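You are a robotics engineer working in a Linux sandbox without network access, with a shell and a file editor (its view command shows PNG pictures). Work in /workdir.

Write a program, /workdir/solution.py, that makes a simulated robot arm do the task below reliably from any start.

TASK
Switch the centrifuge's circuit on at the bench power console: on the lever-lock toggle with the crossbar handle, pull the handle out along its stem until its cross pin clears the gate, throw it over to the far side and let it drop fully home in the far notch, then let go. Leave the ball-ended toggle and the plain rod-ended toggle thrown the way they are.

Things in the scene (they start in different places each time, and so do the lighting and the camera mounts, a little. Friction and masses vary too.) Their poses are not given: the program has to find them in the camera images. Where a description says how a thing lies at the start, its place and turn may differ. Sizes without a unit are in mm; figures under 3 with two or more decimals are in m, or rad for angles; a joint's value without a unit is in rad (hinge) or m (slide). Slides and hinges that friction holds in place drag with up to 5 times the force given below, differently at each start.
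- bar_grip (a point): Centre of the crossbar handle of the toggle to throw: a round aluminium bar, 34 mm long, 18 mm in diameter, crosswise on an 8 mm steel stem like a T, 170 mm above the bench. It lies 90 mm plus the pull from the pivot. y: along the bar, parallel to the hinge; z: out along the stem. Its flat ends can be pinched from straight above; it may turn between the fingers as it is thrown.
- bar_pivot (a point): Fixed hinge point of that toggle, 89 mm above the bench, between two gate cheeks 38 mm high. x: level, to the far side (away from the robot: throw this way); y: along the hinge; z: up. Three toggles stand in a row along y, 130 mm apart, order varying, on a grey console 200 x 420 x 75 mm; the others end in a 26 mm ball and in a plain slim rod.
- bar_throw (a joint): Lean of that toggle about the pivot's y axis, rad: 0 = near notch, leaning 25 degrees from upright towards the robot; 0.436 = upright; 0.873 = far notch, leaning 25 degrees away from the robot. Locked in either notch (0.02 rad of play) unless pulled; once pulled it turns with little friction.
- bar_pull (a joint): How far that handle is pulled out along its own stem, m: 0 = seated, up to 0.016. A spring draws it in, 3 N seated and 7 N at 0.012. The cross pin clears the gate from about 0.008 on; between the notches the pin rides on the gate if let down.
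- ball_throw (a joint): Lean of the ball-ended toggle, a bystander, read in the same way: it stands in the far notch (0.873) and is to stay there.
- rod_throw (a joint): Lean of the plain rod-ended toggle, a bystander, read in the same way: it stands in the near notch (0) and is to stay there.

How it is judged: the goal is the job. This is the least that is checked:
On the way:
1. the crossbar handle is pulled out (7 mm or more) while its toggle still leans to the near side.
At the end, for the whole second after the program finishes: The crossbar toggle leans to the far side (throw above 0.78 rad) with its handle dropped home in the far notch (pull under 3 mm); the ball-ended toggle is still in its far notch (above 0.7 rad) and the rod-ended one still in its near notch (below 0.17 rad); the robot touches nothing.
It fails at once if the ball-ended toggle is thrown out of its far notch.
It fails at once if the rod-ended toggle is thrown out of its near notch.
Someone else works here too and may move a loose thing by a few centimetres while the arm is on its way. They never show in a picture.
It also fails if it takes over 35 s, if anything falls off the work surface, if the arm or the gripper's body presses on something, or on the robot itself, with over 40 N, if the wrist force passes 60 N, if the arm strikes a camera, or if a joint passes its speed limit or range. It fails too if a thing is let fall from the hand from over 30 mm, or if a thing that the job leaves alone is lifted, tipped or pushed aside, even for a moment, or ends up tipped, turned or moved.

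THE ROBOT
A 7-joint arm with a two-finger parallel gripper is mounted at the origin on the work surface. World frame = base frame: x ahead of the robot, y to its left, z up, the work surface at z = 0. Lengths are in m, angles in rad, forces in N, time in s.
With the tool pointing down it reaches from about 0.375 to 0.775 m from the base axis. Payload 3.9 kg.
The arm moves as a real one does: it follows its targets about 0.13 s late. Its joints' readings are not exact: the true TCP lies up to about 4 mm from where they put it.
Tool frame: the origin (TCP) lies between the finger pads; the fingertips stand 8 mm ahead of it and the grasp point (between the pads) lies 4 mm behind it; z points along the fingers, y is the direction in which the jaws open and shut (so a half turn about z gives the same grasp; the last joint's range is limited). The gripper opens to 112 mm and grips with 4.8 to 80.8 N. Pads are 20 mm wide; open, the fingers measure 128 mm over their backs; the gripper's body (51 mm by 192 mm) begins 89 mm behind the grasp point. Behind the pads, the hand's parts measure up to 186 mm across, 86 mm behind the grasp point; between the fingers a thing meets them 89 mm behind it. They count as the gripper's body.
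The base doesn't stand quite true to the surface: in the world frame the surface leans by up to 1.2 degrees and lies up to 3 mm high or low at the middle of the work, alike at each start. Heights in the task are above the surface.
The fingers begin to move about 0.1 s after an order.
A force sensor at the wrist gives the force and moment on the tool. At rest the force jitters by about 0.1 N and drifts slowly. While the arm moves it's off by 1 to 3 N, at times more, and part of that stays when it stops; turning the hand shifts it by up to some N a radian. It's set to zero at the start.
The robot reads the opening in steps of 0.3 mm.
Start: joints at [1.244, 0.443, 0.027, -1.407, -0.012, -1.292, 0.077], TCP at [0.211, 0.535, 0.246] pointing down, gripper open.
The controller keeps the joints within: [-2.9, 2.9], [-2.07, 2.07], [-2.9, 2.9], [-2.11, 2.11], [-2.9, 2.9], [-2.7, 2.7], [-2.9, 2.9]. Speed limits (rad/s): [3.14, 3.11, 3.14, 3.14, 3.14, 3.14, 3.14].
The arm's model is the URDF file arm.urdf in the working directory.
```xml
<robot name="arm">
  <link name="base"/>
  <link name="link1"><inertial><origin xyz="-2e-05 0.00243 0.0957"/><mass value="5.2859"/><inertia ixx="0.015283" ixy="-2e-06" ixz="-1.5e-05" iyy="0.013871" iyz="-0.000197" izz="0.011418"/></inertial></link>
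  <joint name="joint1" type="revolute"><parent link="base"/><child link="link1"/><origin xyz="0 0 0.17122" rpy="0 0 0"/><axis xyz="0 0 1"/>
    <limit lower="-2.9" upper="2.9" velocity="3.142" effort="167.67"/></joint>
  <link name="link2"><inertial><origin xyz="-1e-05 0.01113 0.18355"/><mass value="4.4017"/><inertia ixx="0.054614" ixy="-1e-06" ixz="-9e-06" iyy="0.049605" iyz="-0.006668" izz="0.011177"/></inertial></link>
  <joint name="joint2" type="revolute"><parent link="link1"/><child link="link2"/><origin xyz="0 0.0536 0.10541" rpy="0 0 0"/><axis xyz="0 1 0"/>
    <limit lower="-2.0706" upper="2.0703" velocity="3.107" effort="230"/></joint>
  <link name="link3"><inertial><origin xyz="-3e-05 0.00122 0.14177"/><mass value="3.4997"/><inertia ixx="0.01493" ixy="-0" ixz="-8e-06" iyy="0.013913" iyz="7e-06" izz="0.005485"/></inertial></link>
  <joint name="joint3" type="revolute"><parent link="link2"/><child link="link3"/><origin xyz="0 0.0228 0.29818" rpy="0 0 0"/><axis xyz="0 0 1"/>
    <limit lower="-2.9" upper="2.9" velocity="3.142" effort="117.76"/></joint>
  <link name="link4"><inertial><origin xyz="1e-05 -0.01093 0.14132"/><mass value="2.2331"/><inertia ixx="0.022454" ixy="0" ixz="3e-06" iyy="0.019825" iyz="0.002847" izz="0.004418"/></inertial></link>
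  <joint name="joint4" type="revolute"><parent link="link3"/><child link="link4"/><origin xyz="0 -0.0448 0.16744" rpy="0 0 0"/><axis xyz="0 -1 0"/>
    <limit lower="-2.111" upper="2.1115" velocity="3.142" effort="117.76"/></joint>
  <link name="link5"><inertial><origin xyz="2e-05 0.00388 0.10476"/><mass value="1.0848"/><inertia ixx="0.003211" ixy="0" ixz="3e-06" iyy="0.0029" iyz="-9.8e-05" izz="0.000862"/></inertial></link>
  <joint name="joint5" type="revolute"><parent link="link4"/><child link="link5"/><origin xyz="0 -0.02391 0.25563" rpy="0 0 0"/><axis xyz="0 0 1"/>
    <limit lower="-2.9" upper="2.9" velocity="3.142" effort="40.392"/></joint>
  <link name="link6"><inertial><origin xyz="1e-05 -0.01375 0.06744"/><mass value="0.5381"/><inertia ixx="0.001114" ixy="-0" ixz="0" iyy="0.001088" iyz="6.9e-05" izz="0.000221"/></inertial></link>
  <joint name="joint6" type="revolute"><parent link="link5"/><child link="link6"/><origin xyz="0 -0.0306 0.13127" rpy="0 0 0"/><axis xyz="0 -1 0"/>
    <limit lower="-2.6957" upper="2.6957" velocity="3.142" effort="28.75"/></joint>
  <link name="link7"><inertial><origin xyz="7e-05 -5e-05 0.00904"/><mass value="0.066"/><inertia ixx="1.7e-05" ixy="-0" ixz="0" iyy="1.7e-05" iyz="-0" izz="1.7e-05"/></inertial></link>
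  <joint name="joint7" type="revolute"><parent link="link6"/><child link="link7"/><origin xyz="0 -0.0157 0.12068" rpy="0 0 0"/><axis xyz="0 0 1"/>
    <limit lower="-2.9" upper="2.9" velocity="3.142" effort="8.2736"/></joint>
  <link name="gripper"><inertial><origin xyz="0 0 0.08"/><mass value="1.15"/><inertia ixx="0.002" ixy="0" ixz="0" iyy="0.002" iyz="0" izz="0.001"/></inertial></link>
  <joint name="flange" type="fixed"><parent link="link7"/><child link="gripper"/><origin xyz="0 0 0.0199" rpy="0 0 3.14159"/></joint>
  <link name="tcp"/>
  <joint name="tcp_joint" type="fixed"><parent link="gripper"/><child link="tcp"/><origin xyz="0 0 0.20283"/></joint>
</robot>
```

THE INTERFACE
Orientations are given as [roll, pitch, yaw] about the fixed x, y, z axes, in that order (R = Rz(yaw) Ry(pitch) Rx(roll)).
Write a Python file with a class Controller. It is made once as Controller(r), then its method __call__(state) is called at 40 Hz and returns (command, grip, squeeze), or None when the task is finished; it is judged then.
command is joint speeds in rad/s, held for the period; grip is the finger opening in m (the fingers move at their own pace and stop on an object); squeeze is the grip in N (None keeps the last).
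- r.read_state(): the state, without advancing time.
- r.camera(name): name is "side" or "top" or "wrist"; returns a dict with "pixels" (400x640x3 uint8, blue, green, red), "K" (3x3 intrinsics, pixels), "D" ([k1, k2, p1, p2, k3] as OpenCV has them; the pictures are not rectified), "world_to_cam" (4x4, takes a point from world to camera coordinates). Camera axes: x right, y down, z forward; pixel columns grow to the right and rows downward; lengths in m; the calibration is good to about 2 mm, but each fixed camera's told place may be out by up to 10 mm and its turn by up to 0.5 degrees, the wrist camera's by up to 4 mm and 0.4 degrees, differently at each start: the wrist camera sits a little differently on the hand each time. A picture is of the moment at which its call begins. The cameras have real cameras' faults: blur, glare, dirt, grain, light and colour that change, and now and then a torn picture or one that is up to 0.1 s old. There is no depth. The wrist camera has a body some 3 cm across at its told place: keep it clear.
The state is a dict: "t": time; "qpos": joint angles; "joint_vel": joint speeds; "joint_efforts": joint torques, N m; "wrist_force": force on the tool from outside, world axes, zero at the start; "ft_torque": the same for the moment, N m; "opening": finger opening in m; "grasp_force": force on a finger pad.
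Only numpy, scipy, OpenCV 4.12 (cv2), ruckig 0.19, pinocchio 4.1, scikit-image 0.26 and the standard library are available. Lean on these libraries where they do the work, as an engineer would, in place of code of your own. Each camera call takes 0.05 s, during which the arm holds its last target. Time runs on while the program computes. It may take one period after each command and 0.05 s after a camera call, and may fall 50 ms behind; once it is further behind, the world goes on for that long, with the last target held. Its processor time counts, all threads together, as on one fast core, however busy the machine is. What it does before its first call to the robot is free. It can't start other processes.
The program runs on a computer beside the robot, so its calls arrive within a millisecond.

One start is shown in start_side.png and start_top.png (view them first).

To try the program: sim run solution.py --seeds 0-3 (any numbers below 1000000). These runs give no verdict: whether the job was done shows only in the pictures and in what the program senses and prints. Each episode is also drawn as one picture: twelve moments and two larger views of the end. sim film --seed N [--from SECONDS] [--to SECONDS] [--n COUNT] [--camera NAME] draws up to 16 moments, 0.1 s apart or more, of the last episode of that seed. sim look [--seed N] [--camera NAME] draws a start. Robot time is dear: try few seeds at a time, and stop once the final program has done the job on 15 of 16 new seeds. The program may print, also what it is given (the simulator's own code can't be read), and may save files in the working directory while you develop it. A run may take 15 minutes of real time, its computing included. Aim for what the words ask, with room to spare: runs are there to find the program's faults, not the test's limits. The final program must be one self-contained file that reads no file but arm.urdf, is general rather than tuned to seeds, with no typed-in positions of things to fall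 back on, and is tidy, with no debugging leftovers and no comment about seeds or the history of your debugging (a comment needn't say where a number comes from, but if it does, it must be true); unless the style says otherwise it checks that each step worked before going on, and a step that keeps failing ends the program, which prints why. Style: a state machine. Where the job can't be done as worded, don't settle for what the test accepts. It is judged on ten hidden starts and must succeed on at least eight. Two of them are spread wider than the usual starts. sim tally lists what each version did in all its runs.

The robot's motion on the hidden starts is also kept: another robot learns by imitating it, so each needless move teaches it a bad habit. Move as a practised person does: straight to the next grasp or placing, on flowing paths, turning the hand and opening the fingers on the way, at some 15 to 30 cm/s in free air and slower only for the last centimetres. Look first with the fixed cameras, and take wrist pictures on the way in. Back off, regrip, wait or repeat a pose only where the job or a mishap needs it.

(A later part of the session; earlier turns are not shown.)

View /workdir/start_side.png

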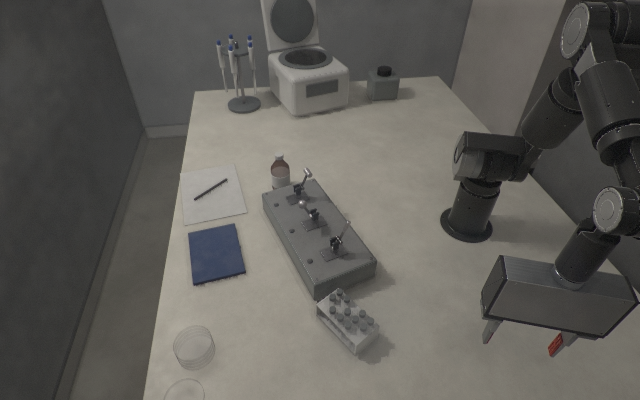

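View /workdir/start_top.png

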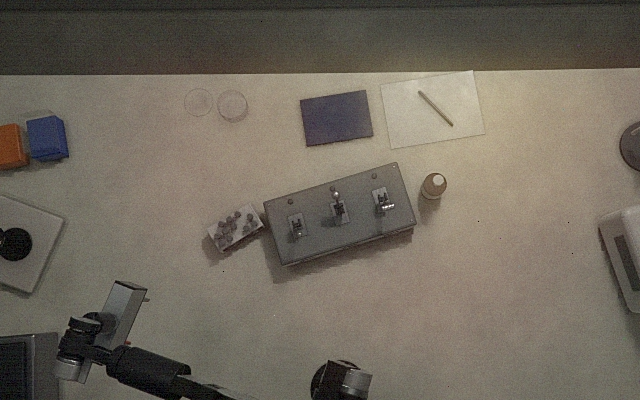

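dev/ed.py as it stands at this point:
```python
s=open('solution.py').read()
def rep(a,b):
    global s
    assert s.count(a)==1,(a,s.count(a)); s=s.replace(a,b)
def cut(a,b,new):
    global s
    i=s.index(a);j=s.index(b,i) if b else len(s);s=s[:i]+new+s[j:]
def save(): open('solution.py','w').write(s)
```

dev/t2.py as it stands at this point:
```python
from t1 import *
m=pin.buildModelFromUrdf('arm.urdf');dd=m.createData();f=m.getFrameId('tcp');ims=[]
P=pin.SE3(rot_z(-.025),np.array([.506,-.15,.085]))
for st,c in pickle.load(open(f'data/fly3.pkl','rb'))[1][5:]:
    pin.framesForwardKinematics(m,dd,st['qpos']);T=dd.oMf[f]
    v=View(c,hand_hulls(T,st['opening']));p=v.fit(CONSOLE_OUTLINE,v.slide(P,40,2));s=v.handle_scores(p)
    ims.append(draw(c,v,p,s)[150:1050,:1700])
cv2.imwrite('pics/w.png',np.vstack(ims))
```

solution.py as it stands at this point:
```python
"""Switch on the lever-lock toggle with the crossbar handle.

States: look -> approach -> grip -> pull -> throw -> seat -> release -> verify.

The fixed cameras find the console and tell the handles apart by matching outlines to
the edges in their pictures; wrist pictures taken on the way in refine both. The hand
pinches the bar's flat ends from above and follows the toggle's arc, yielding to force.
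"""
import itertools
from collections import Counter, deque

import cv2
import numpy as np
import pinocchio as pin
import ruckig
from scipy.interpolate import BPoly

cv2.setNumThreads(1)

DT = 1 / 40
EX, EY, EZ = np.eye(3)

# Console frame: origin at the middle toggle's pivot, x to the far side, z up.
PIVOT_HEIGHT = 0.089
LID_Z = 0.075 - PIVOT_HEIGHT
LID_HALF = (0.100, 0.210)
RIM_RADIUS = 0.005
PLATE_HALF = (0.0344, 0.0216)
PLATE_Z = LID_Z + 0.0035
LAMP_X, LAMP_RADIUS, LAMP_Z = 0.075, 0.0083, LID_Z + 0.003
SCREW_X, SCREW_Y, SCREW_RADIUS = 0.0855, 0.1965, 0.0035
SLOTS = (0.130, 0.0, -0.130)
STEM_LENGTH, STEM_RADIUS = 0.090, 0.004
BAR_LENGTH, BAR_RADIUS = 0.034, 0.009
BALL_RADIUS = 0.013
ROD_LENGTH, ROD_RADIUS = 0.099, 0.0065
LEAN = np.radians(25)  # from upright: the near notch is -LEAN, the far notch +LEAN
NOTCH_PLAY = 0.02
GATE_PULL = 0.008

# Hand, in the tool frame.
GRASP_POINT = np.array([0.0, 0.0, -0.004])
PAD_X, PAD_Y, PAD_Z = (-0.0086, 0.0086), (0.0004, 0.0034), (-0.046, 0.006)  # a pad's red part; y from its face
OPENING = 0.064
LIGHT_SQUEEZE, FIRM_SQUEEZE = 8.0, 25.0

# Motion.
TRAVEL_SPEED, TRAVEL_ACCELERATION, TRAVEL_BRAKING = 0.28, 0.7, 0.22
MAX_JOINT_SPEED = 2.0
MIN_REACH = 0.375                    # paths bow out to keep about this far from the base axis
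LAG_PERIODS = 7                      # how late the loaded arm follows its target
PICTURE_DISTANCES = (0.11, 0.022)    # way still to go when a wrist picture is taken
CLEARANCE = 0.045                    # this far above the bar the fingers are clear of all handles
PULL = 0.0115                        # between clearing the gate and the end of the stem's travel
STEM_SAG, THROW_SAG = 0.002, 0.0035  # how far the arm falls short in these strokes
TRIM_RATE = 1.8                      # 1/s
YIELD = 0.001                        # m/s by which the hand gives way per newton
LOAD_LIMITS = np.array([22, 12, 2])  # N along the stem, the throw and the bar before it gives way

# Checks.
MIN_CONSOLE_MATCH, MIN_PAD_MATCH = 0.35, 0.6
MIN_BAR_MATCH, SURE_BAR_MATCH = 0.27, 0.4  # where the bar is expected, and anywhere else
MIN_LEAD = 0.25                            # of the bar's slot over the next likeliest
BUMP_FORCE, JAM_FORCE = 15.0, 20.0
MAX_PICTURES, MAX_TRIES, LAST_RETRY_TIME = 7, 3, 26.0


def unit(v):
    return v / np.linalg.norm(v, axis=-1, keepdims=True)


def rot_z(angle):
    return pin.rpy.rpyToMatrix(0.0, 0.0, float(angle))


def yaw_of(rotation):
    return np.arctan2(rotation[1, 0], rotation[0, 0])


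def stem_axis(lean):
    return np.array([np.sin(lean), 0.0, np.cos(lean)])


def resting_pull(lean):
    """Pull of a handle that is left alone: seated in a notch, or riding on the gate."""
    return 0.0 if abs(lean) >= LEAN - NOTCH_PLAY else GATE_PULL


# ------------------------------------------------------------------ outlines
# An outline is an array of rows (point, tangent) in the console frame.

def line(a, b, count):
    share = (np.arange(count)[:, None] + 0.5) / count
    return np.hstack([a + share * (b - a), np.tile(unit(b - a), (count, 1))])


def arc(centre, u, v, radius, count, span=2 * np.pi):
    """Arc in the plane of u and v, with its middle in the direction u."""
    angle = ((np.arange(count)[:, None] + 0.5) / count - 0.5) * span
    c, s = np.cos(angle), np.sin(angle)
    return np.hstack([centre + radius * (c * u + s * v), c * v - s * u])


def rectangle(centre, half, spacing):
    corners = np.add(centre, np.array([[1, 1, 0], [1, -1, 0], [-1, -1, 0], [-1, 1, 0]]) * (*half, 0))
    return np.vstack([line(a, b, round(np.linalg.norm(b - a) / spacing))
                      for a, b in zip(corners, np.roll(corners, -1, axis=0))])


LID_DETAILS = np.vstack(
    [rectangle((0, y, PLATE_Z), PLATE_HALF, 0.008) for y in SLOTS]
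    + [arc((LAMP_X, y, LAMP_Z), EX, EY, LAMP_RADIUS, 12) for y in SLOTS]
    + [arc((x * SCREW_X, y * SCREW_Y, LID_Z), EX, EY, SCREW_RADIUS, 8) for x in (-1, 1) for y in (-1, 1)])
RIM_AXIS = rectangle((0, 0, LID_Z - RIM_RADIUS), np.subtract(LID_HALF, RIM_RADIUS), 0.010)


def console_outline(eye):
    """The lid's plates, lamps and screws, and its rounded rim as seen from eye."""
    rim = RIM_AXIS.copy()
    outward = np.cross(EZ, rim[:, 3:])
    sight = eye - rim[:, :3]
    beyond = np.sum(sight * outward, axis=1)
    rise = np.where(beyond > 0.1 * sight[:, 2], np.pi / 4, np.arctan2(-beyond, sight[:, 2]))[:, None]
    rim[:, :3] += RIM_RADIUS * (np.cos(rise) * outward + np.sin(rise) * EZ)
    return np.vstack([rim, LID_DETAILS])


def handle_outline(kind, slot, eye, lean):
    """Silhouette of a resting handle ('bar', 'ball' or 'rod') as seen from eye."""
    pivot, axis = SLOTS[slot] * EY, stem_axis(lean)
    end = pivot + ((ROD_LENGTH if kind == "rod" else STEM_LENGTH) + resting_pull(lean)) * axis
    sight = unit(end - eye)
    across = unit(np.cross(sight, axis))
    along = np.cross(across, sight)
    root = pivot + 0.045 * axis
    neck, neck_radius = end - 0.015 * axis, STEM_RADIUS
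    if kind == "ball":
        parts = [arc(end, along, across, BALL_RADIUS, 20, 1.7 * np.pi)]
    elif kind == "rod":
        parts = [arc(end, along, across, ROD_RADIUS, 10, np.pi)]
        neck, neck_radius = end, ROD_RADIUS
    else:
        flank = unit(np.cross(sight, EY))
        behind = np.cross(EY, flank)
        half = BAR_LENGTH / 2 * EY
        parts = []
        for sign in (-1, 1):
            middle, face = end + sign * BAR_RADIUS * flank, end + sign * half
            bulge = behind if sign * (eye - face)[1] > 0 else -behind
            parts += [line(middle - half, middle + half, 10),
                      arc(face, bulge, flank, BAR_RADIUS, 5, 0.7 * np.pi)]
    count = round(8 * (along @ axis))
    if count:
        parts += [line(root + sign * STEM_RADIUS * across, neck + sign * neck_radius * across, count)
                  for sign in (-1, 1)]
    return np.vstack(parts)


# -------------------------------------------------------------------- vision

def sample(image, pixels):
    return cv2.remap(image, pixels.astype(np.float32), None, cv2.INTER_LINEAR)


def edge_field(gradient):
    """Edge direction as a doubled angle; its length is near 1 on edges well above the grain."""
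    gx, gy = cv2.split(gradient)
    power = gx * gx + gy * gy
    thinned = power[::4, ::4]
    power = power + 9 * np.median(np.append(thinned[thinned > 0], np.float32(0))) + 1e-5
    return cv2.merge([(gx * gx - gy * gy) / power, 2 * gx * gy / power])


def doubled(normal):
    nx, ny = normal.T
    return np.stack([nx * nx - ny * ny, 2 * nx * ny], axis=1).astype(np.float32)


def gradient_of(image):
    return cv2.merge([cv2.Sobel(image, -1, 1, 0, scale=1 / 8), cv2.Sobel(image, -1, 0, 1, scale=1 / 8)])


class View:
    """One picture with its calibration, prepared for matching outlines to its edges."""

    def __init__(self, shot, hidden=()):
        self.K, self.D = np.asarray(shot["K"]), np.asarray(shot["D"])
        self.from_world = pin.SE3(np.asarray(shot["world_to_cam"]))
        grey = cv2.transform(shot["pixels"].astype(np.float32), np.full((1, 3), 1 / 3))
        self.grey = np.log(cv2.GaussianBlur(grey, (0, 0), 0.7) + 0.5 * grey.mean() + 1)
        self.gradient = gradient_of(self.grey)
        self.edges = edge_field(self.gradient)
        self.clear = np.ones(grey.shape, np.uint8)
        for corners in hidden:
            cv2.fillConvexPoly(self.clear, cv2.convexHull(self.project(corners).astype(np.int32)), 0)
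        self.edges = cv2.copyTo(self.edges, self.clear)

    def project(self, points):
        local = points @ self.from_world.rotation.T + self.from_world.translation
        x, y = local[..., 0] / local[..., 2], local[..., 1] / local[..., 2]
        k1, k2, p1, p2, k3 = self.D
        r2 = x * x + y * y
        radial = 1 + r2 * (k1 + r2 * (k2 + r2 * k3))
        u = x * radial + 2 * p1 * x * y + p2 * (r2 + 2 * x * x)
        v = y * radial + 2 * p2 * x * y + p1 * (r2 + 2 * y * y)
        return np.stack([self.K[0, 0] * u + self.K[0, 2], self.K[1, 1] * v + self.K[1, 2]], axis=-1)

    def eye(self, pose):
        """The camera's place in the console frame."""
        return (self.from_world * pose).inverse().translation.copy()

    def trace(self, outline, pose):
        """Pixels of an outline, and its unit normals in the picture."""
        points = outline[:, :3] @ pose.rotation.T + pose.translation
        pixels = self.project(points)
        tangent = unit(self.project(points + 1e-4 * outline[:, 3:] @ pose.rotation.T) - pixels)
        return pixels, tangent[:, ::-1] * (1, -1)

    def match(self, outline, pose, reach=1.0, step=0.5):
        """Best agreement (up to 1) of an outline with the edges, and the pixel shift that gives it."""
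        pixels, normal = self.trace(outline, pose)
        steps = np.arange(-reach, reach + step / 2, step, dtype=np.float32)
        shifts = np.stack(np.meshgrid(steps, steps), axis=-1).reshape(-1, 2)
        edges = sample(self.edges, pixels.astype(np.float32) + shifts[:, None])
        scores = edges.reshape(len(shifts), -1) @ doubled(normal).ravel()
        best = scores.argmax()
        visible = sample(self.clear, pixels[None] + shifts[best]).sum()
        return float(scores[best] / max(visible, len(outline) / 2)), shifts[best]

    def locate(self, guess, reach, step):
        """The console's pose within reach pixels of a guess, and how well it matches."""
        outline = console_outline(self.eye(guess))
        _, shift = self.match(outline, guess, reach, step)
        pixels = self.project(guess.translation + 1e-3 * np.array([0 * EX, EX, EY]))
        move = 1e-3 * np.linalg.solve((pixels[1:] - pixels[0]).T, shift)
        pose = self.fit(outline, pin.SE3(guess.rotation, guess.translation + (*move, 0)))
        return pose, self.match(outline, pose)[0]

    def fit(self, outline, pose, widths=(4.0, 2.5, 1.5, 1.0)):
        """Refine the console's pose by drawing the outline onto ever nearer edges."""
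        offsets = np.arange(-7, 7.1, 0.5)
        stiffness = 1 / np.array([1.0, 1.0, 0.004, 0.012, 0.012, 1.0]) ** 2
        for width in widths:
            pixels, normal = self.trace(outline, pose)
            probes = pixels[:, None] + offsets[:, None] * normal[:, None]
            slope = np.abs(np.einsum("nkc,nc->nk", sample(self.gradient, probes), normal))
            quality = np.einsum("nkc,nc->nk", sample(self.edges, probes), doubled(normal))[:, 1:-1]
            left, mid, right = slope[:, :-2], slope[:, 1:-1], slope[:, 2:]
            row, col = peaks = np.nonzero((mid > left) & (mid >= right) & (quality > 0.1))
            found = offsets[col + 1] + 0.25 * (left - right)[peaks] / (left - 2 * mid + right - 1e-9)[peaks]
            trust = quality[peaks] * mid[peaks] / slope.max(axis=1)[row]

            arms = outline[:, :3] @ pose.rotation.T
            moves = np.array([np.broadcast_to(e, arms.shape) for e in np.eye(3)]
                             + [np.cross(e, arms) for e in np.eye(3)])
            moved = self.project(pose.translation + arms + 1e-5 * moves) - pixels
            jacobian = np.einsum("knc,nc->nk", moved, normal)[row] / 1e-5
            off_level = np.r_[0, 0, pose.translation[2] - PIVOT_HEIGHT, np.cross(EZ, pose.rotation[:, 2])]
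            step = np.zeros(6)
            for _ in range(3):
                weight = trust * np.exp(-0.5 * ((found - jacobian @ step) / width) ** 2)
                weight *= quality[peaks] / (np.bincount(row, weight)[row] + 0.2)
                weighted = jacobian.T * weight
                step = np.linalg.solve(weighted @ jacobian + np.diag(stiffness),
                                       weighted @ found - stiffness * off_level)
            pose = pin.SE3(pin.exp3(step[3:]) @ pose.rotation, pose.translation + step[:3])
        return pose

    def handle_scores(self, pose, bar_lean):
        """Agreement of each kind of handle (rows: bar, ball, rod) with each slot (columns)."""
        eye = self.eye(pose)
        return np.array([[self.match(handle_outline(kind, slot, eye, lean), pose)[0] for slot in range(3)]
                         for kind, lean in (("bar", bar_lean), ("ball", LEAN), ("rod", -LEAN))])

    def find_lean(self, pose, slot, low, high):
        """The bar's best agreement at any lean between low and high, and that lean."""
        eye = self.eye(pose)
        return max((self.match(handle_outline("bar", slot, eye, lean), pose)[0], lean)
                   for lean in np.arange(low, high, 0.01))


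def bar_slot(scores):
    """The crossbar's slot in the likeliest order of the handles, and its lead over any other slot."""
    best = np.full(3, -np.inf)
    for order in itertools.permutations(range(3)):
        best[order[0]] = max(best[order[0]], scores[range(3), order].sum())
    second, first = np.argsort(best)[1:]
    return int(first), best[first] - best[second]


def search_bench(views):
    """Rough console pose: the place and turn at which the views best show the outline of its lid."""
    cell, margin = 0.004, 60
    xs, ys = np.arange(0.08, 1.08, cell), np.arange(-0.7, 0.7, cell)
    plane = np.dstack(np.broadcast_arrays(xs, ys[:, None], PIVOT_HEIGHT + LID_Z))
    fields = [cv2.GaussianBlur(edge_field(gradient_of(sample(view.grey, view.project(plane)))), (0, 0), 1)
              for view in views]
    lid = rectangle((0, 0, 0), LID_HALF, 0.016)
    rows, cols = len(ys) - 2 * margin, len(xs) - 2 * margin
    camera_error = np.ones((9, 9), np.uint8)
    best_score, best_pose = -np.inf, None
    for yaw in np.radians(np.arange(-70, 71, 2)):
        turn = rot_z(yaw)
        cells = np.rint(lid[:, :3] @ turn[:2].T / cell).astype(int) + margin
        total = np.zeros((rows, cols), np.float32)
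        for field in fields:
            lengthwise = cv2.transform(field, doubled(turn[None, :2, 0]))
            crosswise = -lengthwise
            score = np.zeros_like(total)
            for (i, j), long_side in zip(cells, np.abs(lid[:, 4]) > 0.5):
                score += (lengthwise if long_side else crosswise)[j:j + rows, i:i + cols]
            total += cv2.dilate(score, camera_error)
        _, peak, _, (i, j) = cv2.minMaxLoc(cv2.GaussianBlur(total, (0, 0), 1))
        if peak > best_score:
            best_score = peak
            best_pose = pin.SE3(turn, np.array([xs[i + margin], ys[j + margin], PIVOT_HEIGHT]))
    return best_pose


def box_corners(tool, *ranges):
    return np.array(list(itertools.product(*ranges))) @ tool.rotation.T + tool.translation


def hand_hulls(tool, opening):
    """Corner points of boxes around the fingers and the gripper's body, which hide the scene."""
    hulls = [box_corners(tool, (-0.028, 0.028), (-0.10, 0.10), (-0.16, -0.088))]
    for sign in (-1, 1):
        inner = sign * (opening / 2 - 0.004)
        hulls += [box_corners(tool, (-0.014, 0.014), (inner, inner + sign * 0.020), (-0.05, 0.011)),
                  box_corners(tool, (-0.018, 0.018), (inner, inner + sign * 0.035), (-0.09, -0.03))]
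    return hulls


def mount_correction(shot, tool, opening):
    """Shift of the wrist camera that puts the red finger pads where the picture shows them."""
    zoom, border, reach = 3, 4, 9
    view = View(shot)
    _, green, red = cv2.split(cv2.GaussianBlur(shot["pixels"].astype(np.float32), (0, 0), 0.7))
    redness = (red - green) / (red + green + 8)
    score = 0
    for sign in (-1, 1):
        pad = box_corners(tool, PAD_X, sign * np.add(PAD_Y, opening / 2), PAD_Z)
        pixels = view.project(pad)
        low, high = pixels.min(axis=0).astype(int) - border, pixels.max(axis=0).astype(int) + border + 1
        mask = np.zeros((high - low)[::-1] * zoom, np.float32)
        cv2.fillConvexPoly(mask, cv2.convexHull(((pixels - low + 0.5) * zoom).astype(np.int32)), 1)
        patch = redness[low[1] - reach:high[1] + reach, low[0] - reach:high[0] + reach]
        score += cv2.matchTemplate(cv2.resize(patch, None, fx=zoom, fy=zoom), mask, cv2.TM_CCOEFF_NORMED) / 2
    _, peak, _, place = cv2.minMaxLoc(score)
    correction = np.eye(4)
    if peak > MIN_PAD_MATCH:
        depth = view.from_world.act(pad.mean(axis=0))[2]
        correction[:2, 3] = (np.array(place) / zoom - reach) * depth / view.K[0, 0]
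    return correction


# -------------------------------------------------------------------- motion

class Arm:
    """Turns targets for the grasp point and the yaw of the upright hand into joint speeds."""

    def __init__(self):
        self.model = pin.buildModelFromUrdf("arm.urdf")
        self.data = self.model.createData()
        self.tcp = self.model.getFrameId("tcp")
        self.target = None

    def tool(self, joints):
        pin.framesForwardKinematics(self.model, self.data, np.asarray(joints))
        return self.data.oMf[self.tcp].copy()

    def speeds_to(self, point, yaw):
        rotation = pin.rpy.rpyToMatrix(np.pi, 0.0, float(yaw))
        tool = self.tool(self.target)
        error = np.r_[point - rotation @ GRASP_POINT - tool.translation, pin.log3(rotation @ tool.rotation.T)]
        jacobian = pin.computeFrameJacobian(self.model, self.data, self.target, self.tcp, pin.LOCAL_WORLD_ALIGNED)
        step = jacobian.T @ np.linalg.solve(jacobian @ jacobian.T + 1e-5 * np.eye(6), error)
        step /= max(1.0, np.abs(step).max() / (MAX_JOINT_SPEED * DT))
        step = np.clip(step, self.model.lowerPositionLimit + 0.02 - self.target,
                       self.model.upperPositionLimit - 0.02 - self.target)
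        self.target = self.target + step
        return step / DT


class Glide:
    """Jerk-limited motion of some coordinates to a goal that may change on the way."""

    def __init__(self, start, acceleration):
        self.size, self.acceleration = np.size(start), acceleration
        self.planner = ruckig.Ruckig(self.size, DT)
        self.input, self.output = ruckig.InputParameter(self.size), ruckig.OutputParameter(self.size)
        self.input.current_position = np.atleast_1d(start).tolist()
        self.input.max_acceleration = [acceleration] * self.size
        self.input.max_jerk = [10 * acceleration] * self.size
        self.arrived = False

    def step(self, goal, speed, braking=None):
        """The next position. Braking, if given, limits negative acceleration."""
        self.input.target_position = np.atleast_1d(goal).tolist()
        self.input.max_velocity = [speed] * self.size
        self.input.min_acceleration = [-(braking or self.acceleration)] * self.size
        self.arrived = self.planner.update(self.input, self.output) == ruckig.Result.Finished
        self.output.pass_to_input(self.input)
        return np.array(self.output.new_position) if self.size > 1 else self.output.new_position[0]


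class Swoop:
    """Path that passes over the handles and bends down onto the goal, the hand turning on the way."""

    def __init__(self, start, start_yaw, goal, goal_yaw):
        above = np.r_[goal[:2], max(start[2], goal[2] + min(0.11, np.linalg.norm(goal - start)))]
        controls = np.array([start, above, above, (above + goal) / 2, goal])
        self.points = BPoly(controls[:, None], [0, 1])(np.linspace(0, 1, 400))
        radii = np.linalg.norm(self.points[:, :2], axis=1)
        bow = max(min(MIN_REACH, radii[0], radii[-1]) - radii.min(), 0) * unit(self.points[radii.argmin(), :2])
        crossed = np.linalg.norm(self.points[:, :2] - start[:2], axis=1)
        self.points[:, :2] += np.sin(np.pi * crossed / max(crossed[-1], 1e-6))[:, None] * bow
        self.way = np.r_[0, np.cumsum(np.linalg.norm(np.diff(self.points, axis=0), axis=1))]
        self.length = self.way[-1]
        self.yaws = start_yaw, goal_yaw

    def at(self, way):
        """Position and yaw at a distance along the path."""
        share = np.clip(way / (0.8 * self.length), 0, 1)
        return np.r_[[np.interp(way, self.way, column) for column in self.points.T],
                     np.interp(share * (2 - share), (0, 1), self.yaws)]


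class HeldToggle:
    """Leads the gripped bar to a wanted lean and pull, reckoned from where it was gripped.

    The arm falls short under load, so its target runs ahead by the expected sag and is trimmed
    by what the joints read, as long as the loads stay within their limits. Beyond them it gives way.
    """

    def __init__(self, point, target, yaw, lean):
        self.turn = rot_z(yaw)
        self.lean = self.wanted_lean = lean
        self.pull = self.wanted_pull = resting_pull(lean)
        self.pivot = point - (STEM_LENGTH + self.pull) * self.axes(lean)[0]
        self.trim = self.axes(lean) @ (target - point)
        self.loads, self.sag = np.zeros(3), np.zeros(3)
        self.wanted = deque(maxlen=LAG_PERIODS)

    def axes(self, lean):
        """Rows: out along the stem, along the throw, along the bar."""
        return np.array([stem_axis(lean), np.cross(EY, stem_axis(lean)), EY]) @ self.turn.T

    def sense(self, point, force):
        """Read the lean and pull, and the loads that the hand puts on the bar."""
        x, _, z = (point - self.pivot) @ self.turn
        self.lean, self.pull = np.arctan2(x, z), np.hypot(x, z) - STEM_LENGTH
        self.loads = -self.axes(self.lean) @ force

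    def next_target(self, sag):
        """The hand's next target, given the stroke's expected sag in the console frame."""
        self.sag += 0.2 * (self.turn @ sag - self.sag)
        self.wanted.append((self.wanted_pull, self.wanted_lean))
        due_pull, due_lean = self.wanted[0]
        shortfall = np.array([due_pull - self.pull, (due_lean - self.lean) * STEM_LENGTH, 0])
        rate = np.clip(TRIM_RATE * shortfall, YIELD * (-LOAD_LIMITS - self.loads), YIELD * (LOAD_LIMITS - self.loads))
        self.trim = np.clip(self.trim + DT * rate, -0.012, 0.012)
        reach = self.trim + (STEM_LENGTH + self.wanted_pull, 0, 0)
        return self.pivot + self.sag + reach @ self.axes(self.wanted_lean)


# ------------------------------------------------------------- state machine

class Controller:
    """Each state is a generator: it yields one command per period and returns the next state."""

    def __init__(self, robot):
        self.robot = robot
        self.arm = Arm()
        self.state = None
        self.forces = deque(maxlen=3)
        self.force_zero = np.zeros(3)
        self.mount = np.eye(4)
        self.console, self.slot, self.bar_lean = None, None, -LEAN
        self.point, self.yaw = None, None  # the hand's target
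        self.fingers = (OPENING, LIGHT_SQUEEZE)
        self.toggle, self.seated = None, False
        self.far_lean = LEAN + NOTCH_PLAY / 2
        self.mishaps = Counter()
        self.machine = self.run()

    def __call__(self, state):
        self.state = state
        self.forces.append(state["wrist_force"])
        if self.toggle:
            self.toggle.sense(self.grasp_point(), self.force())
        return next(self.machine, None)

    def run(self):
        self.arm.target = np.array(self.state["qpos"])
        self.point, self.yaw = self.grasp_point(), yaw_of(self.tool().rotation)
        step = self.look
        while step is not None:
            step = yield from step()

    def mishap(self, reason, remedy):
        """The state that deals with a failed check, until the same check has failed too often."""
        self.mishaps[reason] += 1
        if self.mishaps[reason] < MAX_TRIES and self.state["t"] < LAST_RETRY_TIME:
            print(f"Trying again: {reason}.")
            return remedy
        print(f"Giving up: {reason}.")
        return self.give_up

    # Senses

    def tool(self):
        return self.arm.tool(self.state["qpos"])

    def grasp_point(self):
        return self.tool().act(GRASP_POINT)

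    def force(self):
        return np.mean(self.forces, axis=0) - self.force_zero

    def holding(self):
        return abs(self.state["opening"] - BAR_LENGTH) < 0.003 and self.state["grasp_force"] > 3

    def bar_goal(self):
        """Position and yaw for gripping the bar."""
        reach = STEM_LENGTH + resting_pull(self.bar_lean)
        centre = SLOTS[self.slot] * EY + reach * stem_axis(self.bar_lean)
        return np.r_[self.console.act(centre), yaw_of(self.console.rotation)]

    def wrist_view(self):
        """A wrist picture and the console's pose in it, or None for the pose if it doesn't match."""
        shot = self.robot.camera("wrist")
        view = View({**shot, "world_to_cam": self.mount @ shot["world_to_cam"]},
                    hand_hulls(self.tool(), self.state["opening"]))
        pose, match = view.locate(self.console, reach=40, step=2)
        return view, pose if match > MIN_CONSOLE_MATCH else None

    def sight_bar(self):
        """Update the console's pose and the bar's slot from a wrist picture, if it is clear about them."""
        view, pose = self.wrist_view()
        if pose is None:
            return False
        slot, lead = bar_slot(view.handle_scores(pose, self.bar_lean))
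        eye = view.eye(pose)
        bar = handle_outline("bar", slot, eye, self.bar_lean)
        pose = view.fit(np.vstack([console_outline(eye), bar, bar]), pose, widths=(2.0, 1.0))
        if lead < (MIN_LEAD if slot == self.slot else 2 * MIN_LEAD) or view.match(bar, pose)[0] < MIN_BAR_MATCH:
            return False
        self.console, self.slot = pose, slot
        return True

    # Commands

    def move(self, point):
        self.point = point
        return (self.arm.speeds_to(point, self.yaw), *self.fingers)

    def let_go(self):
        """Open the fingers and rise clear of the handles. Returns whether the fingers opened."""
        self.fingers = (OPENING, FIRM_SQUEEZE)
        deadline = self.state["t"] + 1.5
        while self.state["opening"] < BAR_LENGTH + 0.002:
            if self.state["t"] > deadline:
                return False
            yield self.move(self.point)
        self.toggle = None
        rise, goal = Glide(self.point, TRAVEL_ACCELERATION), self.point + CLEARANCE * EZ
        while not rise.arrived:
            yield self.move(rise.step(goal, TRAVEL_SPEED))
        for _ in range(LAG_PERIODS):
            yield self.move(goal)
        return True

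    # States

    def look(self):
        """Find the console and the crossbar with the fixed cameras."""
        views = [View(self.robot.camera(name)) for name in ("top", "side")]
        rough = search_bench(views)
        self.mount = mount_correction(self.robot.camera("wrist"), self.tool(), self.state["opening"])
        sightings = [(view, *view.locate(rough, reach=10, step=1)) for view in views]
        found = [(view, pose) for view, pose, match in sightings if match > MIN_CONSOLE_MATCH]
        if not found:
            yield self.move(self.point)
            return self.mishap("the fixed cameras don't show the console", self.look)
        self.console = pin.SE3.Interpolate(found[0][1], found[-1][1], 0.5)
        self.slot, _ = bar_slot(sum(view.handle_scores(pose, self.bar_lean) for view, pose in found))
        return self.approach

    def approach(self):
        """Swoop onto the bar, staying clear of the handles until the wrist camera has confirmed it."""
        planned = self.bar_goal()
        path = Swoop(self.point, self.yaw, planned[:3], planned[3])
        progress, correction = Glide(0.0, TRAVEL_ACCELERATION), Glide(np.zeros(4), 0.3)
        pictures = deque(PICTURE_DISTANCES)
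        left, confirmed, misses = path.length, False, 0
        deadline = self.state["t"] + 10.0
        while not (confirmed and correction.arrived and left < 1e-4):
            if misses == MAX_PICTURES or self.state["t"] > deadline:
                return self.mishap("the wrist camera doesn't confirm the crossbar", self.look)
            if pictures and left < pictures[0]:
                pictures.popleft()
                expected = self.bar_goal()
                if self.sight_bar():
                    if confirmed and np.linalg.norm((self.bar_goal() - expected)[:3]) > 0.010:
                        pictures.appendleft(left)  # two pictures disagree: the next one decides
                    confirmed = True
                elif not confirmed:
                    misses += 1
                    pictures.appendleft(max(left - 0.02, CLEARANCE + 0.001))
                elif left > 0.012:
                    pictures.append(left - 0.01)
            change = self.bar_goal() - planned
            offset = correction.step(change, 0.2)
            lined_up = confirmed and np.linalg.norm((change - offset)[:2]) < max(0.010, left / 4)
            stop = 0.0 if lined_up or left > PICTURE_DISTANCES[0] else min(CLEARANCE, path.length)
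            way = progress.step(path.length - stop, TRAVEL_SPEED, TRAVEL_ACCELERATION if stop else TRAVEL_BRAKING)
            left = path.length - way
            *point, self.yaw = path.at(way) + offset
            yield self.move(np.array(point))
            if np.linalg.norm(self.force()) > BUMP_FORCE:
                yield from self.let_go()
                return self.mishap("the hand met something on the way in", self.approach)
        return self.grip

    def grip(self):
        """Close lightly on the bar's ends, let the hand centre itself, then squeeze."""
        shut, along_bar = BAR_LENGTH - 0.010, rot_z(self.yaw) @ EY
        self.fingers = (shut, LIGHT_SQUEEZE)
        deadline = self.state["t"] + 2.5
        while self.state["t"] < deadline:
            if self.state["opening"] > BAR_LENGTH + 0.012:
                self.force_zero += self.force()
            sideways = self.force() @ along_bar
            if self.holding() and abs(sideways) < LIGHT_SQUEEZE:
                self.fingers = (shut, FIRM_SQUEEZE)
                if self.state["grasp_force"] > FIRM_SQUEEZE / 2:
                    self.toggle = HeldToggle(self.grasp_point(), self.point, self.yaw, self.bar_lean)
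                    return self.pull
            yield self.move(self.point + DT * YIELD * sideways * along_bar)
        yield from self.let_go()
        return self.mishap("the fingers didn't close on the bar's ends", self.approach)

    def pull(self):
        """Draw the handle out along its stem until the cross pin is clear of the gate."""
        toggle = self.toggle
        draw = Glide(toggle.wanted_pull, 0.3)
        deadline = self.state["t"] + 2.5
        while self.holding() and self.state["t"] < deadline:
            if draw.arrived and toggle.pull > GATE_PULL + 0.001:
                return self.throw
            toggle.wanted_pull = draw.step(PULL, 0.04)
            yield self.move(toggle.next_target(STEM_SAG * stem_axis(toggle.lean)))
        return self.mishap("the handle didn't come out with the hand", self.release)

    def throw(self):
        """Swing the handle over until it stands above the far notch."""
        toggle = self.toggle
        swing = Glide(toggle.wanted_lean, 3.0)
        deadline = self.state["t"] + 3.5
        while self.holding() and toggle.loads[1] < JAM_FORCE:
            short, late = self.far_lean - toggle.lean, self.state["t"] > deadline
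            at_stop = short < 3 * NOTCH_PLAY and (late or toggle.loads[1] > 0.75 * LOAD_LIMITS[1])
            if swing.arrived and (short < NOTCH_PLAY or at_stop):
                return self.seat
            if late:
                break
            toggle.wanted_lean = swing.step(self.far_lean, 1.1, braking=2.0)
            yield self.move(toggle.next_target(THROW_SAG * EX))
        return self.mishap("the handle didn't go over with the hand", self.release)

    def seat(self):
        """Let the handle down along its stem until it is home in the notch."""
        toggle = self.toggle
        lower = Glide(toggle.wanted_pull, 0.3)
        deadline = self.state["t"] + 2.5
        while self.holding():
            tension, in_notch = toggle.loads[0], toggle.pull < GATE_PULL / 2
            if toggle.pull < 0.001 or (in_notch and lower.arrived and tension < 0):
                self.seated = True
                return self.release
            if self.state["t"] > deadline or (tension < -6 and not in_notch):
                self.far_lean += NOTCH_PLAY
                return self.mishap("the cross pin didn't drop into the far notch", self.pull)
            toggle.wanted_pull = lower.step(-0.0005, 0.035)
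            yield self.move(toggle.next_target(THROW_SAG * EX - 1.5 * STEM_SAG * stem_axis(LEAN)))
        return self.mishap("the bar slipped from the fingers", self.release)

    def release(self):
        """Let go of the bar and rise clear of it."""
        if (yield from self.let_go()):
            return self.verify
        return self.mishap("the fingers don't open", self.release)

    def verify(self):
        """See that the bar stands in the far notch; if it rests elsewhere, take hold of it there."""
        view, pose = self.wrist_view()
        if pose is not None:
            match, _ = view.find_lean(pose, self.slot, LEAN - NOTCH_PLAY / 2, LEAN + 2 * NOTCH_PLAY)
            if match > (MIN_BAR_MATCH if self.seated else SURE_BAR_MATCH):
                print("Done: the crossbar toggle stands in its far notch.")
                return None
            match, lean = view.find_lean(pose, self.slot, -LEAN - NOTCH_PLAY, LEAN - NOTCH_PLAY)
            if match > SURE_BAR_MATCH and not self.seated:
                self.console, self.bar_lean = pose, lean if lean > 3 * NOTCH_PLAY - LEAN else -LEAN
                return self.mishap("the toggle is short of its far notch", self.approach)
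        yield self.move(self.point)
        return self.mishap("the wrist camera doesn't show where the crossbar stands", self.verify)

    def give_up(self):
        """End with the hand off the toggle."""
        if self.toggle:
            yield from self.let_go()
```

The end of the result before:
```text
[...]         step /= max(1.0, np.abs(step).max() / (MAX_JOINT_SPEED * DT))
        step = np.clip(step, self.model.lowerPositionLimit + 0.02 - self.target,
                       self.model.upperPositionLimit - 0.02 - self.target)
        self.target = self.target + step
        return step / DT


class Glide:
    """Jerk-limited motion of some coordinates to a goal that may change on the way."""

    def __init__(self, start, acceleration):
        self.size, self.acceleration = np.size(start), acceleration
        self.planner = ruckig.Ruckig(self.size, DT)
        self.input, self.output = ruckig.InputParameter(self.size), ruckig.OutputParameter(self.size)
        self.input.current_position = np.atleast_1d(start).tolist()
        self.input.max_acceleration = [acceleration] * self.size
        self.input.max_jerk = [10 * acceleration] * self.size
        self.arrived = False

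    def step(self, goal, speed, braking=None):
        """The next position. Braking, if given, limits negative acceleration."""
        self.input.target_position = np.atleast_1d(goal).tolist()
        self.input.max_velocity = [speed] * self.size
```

```bash
cd /workdir; PYTHONPATH=dev python3 - <<'E'
from ed import *
rep('left > PICTURE_DISTANCES[0] else','left > CLEARANCE + STOPPING_WAY else')
rep('PULL = 0.0115 ','STOPPING_WAY = 0.032                 # needed to stop there on the way in\nPULL = 0.0115 ')
rep('''                self.console, self.bar_lean = pose, lean if lean > 3 * NOTCH_PLAY - LEAN else -LEAN
''','''                in_near_notch = lean < -LEAN + 3 * NOTCH_PLAY
                self.console, self.bar_lean = pose, -LEAN if in_near_notch else lean
''')
rep('''0.012, 0.012, 1.0]) ** 2
''','''0.012, 0.012, 1.0]) ** 2  # it stands level on the bench
''')
rep('''                self.seated = True
''','''                print(f"Handle let down: throw {toggle.lean + LEAN:.3f} rad, pull {1000 * toggle.pull:.1f} mm.")
                self.seated = True
''')
save()
E
cat > dev/fuzz.py <<'E'
import sys;sys.path.insert(0,'.')
from solution import *
import io,contextlib
rng=np.random.default_rng(0);q0=np.array([1.244,0.443,0.027,-1.407,-0.012,-1.292,0.077]);R=[];ends=Counter()
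for n in range(400):
    c=Controller(None);c.state=dict(t=0,qpos=q0);c.forces.append(np.zeros(3));c.arm.target=q0.copy();c.point,c.yaw=c.grasp_point(),yaw_of(c.tool().rotation)
    P=pin.SE3(rot_z(rng.uniform(-.6,.6)),np.array([rng.uniform(.46,.62),rng.uniform(-.2,.2),.089]));noisy=lambda s:P*pin.exp6(rng.normal(size=6)*s)
    c.console,c.slot=noisy(.008),int(rng.integers(3))
    def sb():
        if rng.random()<.35: return False
        c.console=noisy(.002);return True
    c.sight_bar=sb;g=c.approach();pts=[]
    with contextlib.redirect_stdout(io.StringIO()):
      try:
        while 1: next(g);c.state['t']+=DT;pts.append(c.point)
      except StopIteration as e: ends[e.value.__name__]+=1
    v=np.linalg.norm(np.diff(pts,axis=0),axis=1)*40;R.append((c.state['t'],v.max(),v[-1],np.abs(np.diff(v)).max()*40))
print(ends,np.max(R,0))
E
python3 dev/fuzz.py && sim run solution.py --seeds 100-103
```

```text
Counter({'grip': 400}) [4.65       0.28       0.00918982 0.98252722]
seed 100: ran (8.43 s, 0.08 s of it while the program computed)
  peaks (forces smoothed over 0.04 s; joint_speed as a share of its limit): {'wrist_N': 9.36, 'joint_speed': 0.27}
  printed:
    Handle let down: throw 0.900 rad, pull 1.0 mm.
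    Done: the crossbar toggle stands in its far notch.
seed 101: ran (9.52 s, 0.09 s of it while the program computed)
  peaks (forces smoothed over 0.04 s; joint_speed as a share of its limit): {'wrist_N': 11.38, 'joint_speed': 0.2}
  printed:
    Handle let down: throw 0.883 rad, pull 0.9 mm.
    Done: the crossbar toggle stands in its far notch.
seed 102: ran (8.67 s, 0.1 s of it while the program computed)
  peaks (forces smoothed over 0.04 s; joint_speed as a share of its limit): {'wrist_N': 9.21, 'joint_speed': 0.25}
  printed:
    Handle let down: throw 0.897 rad, pull 0.9 mm.
    Done: the crossbar toggle stands in its far notch.
seed 103: ran (9.07 s, 0.09 s of it while the program computed)
  peaks (forces smoothed over 0.04 s; joint_speed as a share of its limit): {'wrist_N': 9.7, 'joint_speed': 0.22}
  printed:
    Handle let down: throw 0.887 rad, pull 0.7 mm.
    Done: the crossbar toggle stands in its far notch.
seed 100 drawn, picture: /workdir/pics/film_29_100.png
seed 101 drawn, picture: /workdir/pics/film_29_101.png
seed 102 drawn, picture: /workdir/pics/film_29_102.png
seed 103 drawn, picture: /workdir/pics/film_29_103.png
4 run
```

```bash
cd /workdir; sim run solution.py --seeds 104-109
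```

```text
seed 104: ran (8.24 s, 0.09 s of it while the program computed)
  peaks (forces smoothed over 0.04 s; joint_speed as a share of its limit): {'wrist_N': 9.26, 'joint_speed': 0.27}
  printed:
    Handle let down: throw 0.904 rad, pull 1.0 mm.
    Done: the crossbar toggle stands in its far notch.
seed 105: ran (8.92 s, 0.09 s of it while the program computed)
  peaks (forces smoothed over 0.04 s; joint_speed as a share of its limit): {'wrist_N': 9.68, 'joint_speed': 0.19}
  printed:
    Handle let down: throw 0.881 rad, pull 1.0 mm.
    Done: the crossbar toggle stands in its far notch.
seed 106: ran (8.47 s, 0.1 s of it while the program computed)
  peaks (forces smoothed over 0.04 s; joint_speed as a share of its limit): {'wrist_N': 10.99, 'joint_speed': 0.22}
  printed:
    Handle let down: throw 0.908 rad, pull 1.2 mm.
    Done: the crossbar toggle stands in its far notch.
seed 107: ran (8.81 s, 0.08 s of it while the program computed)
  peaks (forces smoothed over 0.04 s; joint_speed as a share of its limit): {'wrist_N': 9.6, 'joint_speed': 0.23}
  printed:
    Handle let down: throw 0.895 rad, pull 0.8 mm.
    Done: the crossbar toggle stands in its far notch.
seed 108: ran (8.88 s, 0.08 s of it while the program computed)
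  peaks (forces smoothed over 0.04 s; joint_speed as a share of its limit): {'wrist_N': 9.36, 'joint_speed': 0.27}
  printed:
    Handle let down: throw 0.899 rad, pull 1.0 mm.
    Done: the crossbar toggle stands in its far notch.
seed 109: ran (8.87 s, 0.07 s of it while the program computed)
  peaks (forces smoothed over 0.04 s; joint_speed as a share of its limit): {'wrist_N': 9.65, 'joint_speed': 0.22}
  printed:
    Handle let down: throw 0.895 rad, pull 0.9 mm.
    Done: the crossbar toggle stands in its far notch.
seed 104 drawn, picture: /workdir/pics/film_35_104.png
seed 105 drawn, picture: /workdir/pics/film_35_105.png
seed 106 drawn, picture: /workdir/pics/film_35_106.png
seed 107 drawn, picture: /workdir/pics/film_35_107.png
seed 108 drawn, picture: /workdir/pics/film_35_108.png
seed 109 drawn, picture: /workdir/pics/film_35_109.png
6 run
```

```bash
cd /workdir; sim run solution.py --seeds 110-115; python3 - <<'E'
import cv2,glob,numpy as np
T=[]
for s in range(100,116):
    im=cv2.imread(glob.glob(f'pics/film_*_{s}.png')[0])[800:1030,:600].copy()
    im=np.clip(im*(130/im.mean()),0,255).astype(np.uint8);cv2.putText(im,str(s),(5,20),0,.7,(0,255,255),2);T.append(im)
T+=[T[0]*0]*2
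cv2.imwrite('pics/w.png',np.vstack([np.hstack(T[i:i+3]) for i in range(0,18,3)]))
E
sim tally
```

View /workdir/pics/w.png

```text
seed 110: ran (8.44 s, 0.09 s of it while the program computed)
  peaks (forces smoothed over 0.04 s; joint_speed as a share of its limit): {'wrist_N': 9.91, 'joint_speed': 0.16}
  printed:
    Handle let down: throw 0.890 rad, pull 0.6 mm.
    Done: the crossbar toggle stands in its far notch.
seed 111: ran (9.77 s, 0.09 s of it while the program computed)
  peaks (forces smoothed over 0.04 s; joint_speed as a share of its limit): {'wrist_N': 12.65, 'joint_speed': 0.2}
  printed:
    Handle let down: throw 0.880 rad, pull 0.7 mm.
    Done: the crossbar toggle stands in its far notch.
seed 112: ran (7.96 s, 0.08 s of it while the program computed)
  peaks (forces smoothed over 0.04 s; joint_speed as a share of its limit): {'wrist_N': 9.59, 'joint_speed': 0.16}
  printed:
    Handle let down: throw 0.898 rad, pull 0.8 mm.
    Done: the crossbar toggle stands in its far notch.
seed 113: ran (10.04 s, 0.09 s of it while the program computed)
  peaks (forces smoothed over 0.04 s; joint_speed as a share of its limit): {'wrist_N': 12.68, 'joint_speed': 0.21}
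  printed:
    Handle let down: throw 0.878 rad, pull 0.7 mm.
    Done: the crossbar toggle stands in its far notch.
seed 114: ran (8.36 s, 0.08 s of it while the program computed)
  peaks (forces smoothed over 0.04 s; joint_speed as a share of its limit): {'wrist_N': 9.87, 'joint_speed': 0.21}
  printed:
    Handle let down: throw 0.896 rad, pull 1.0 mm.
    Done: the crossbar toggle stands in its far notch.
seed 115: ran (9.15 s, 0.07 s of it while the program computed)
  peaks (forces smoothed over 0.04 s; joint_speed as a share of its limit): {'wrist_N': 10.31, 'joint_speed': 0.23}
  printed:
    Handle let down: throw 0.888 rad, pull 0.7 mm.
    Done: the crossbar toggle stands in its far notch.
seed 110 drawn, picture: /workdir/pics/film_41_110.png
seed 111 drawn, picture: /workdir/pics/film_41_111.png
seed 112 drawn, picture: /workdir/pics/film_41_112.png
seed 113 drawn, picture: /workdir/pics/film_41_113.png
seed 114 drawn, picture: /workdir/pics/film_41_114.png
seed 115 drawn, picture: /workdir/pics/film_41_115.png
6 run
version 1, dev/snap.py: 12 runs, on seeds 0-11; peak wrist force 0 N, highest fall 0 mm, largest shift of a thing to be left alone 0 mm
version 2, dev/fly.py: 4 runs, on seeds 0-3; peak wrist force 3 N, highest fall 0 mm, largest shift of a thing to be left alone 0 mm
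version 3, dev/logged.py: 1 runs, on seeds 0; peak wrist force 9 N, highest fall 0 mm, largest shift of a thing to be left alone 0 mm
version 4, dev/logged.py: 1 runs, on seeds 0; peak wrist force 14 N, highest fall 0 mm, largest shift of a thing to be left alone 0 mm
version 5, dev/logged.py: 2 runs, on seeds 3-4; peak wrist force 14 N, highest fall 0 mm, largest shift of a thing to be left alone 0 mm
version 6, dev/logged.py: 3 runs, on seeds 5-7; peak wrist force 10 N, highest fall 0 mm, largest shift of a thing to be left alone 0 mm
version 7, dev/logged.py: 1 runs, on seeds 8; peak wrist force 12 N, highest fall 0 mm, largest shift of a thing to be left alone 0 mm
version 8, dev/logged.py: 1 runs, on seeds 9; peak wrist force 10 N, highest fall 0 mm, largest shift of a thing to be left alone 0 mm
version 9, solution.py as it stands: 16 runs, on seeds 100-115; peak wrist force 13 N, highest fall 0 mm, largest shift of a thing to be left alone 0 mm
```

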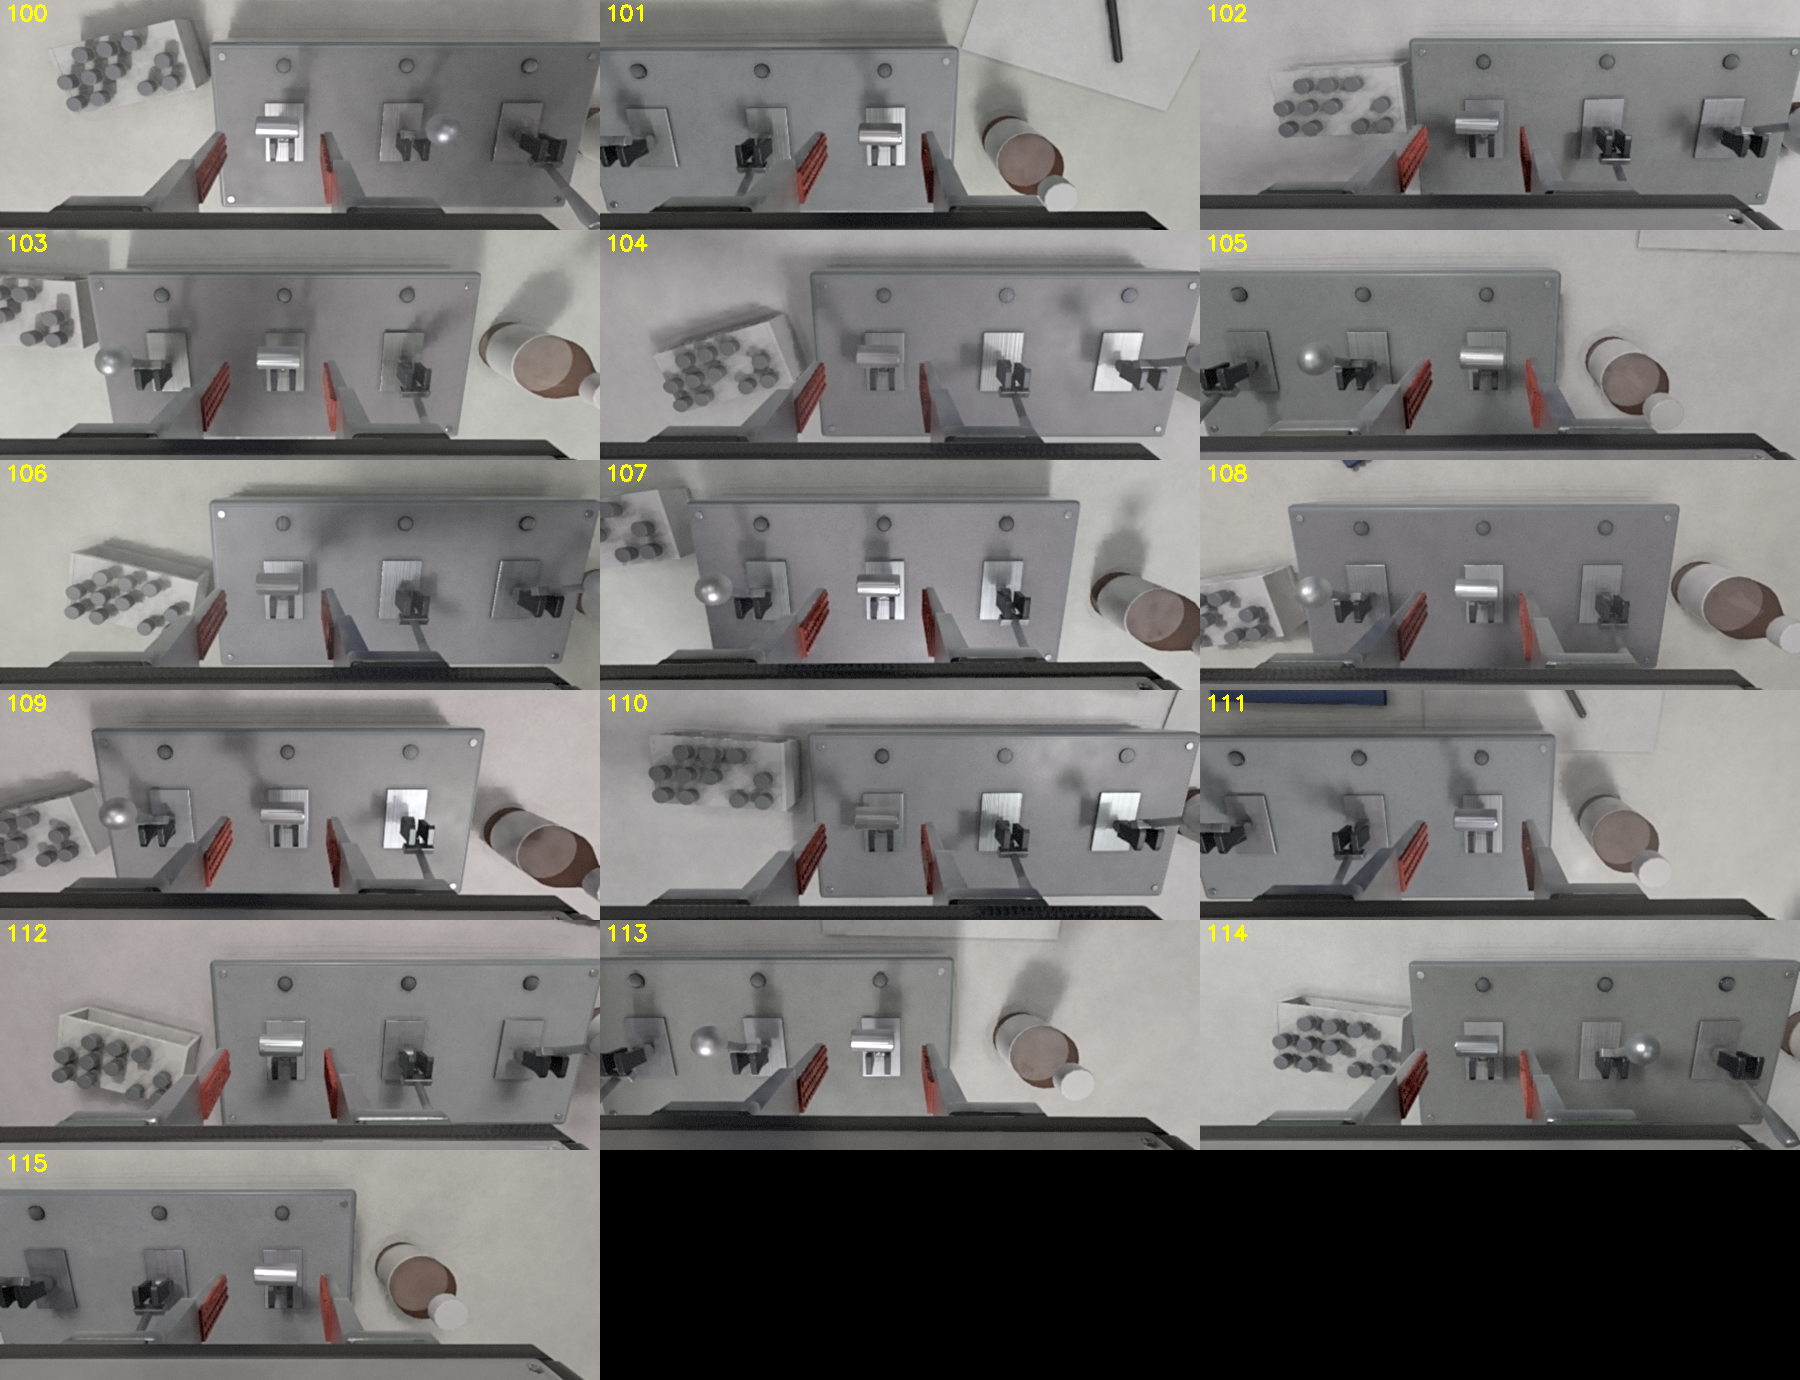

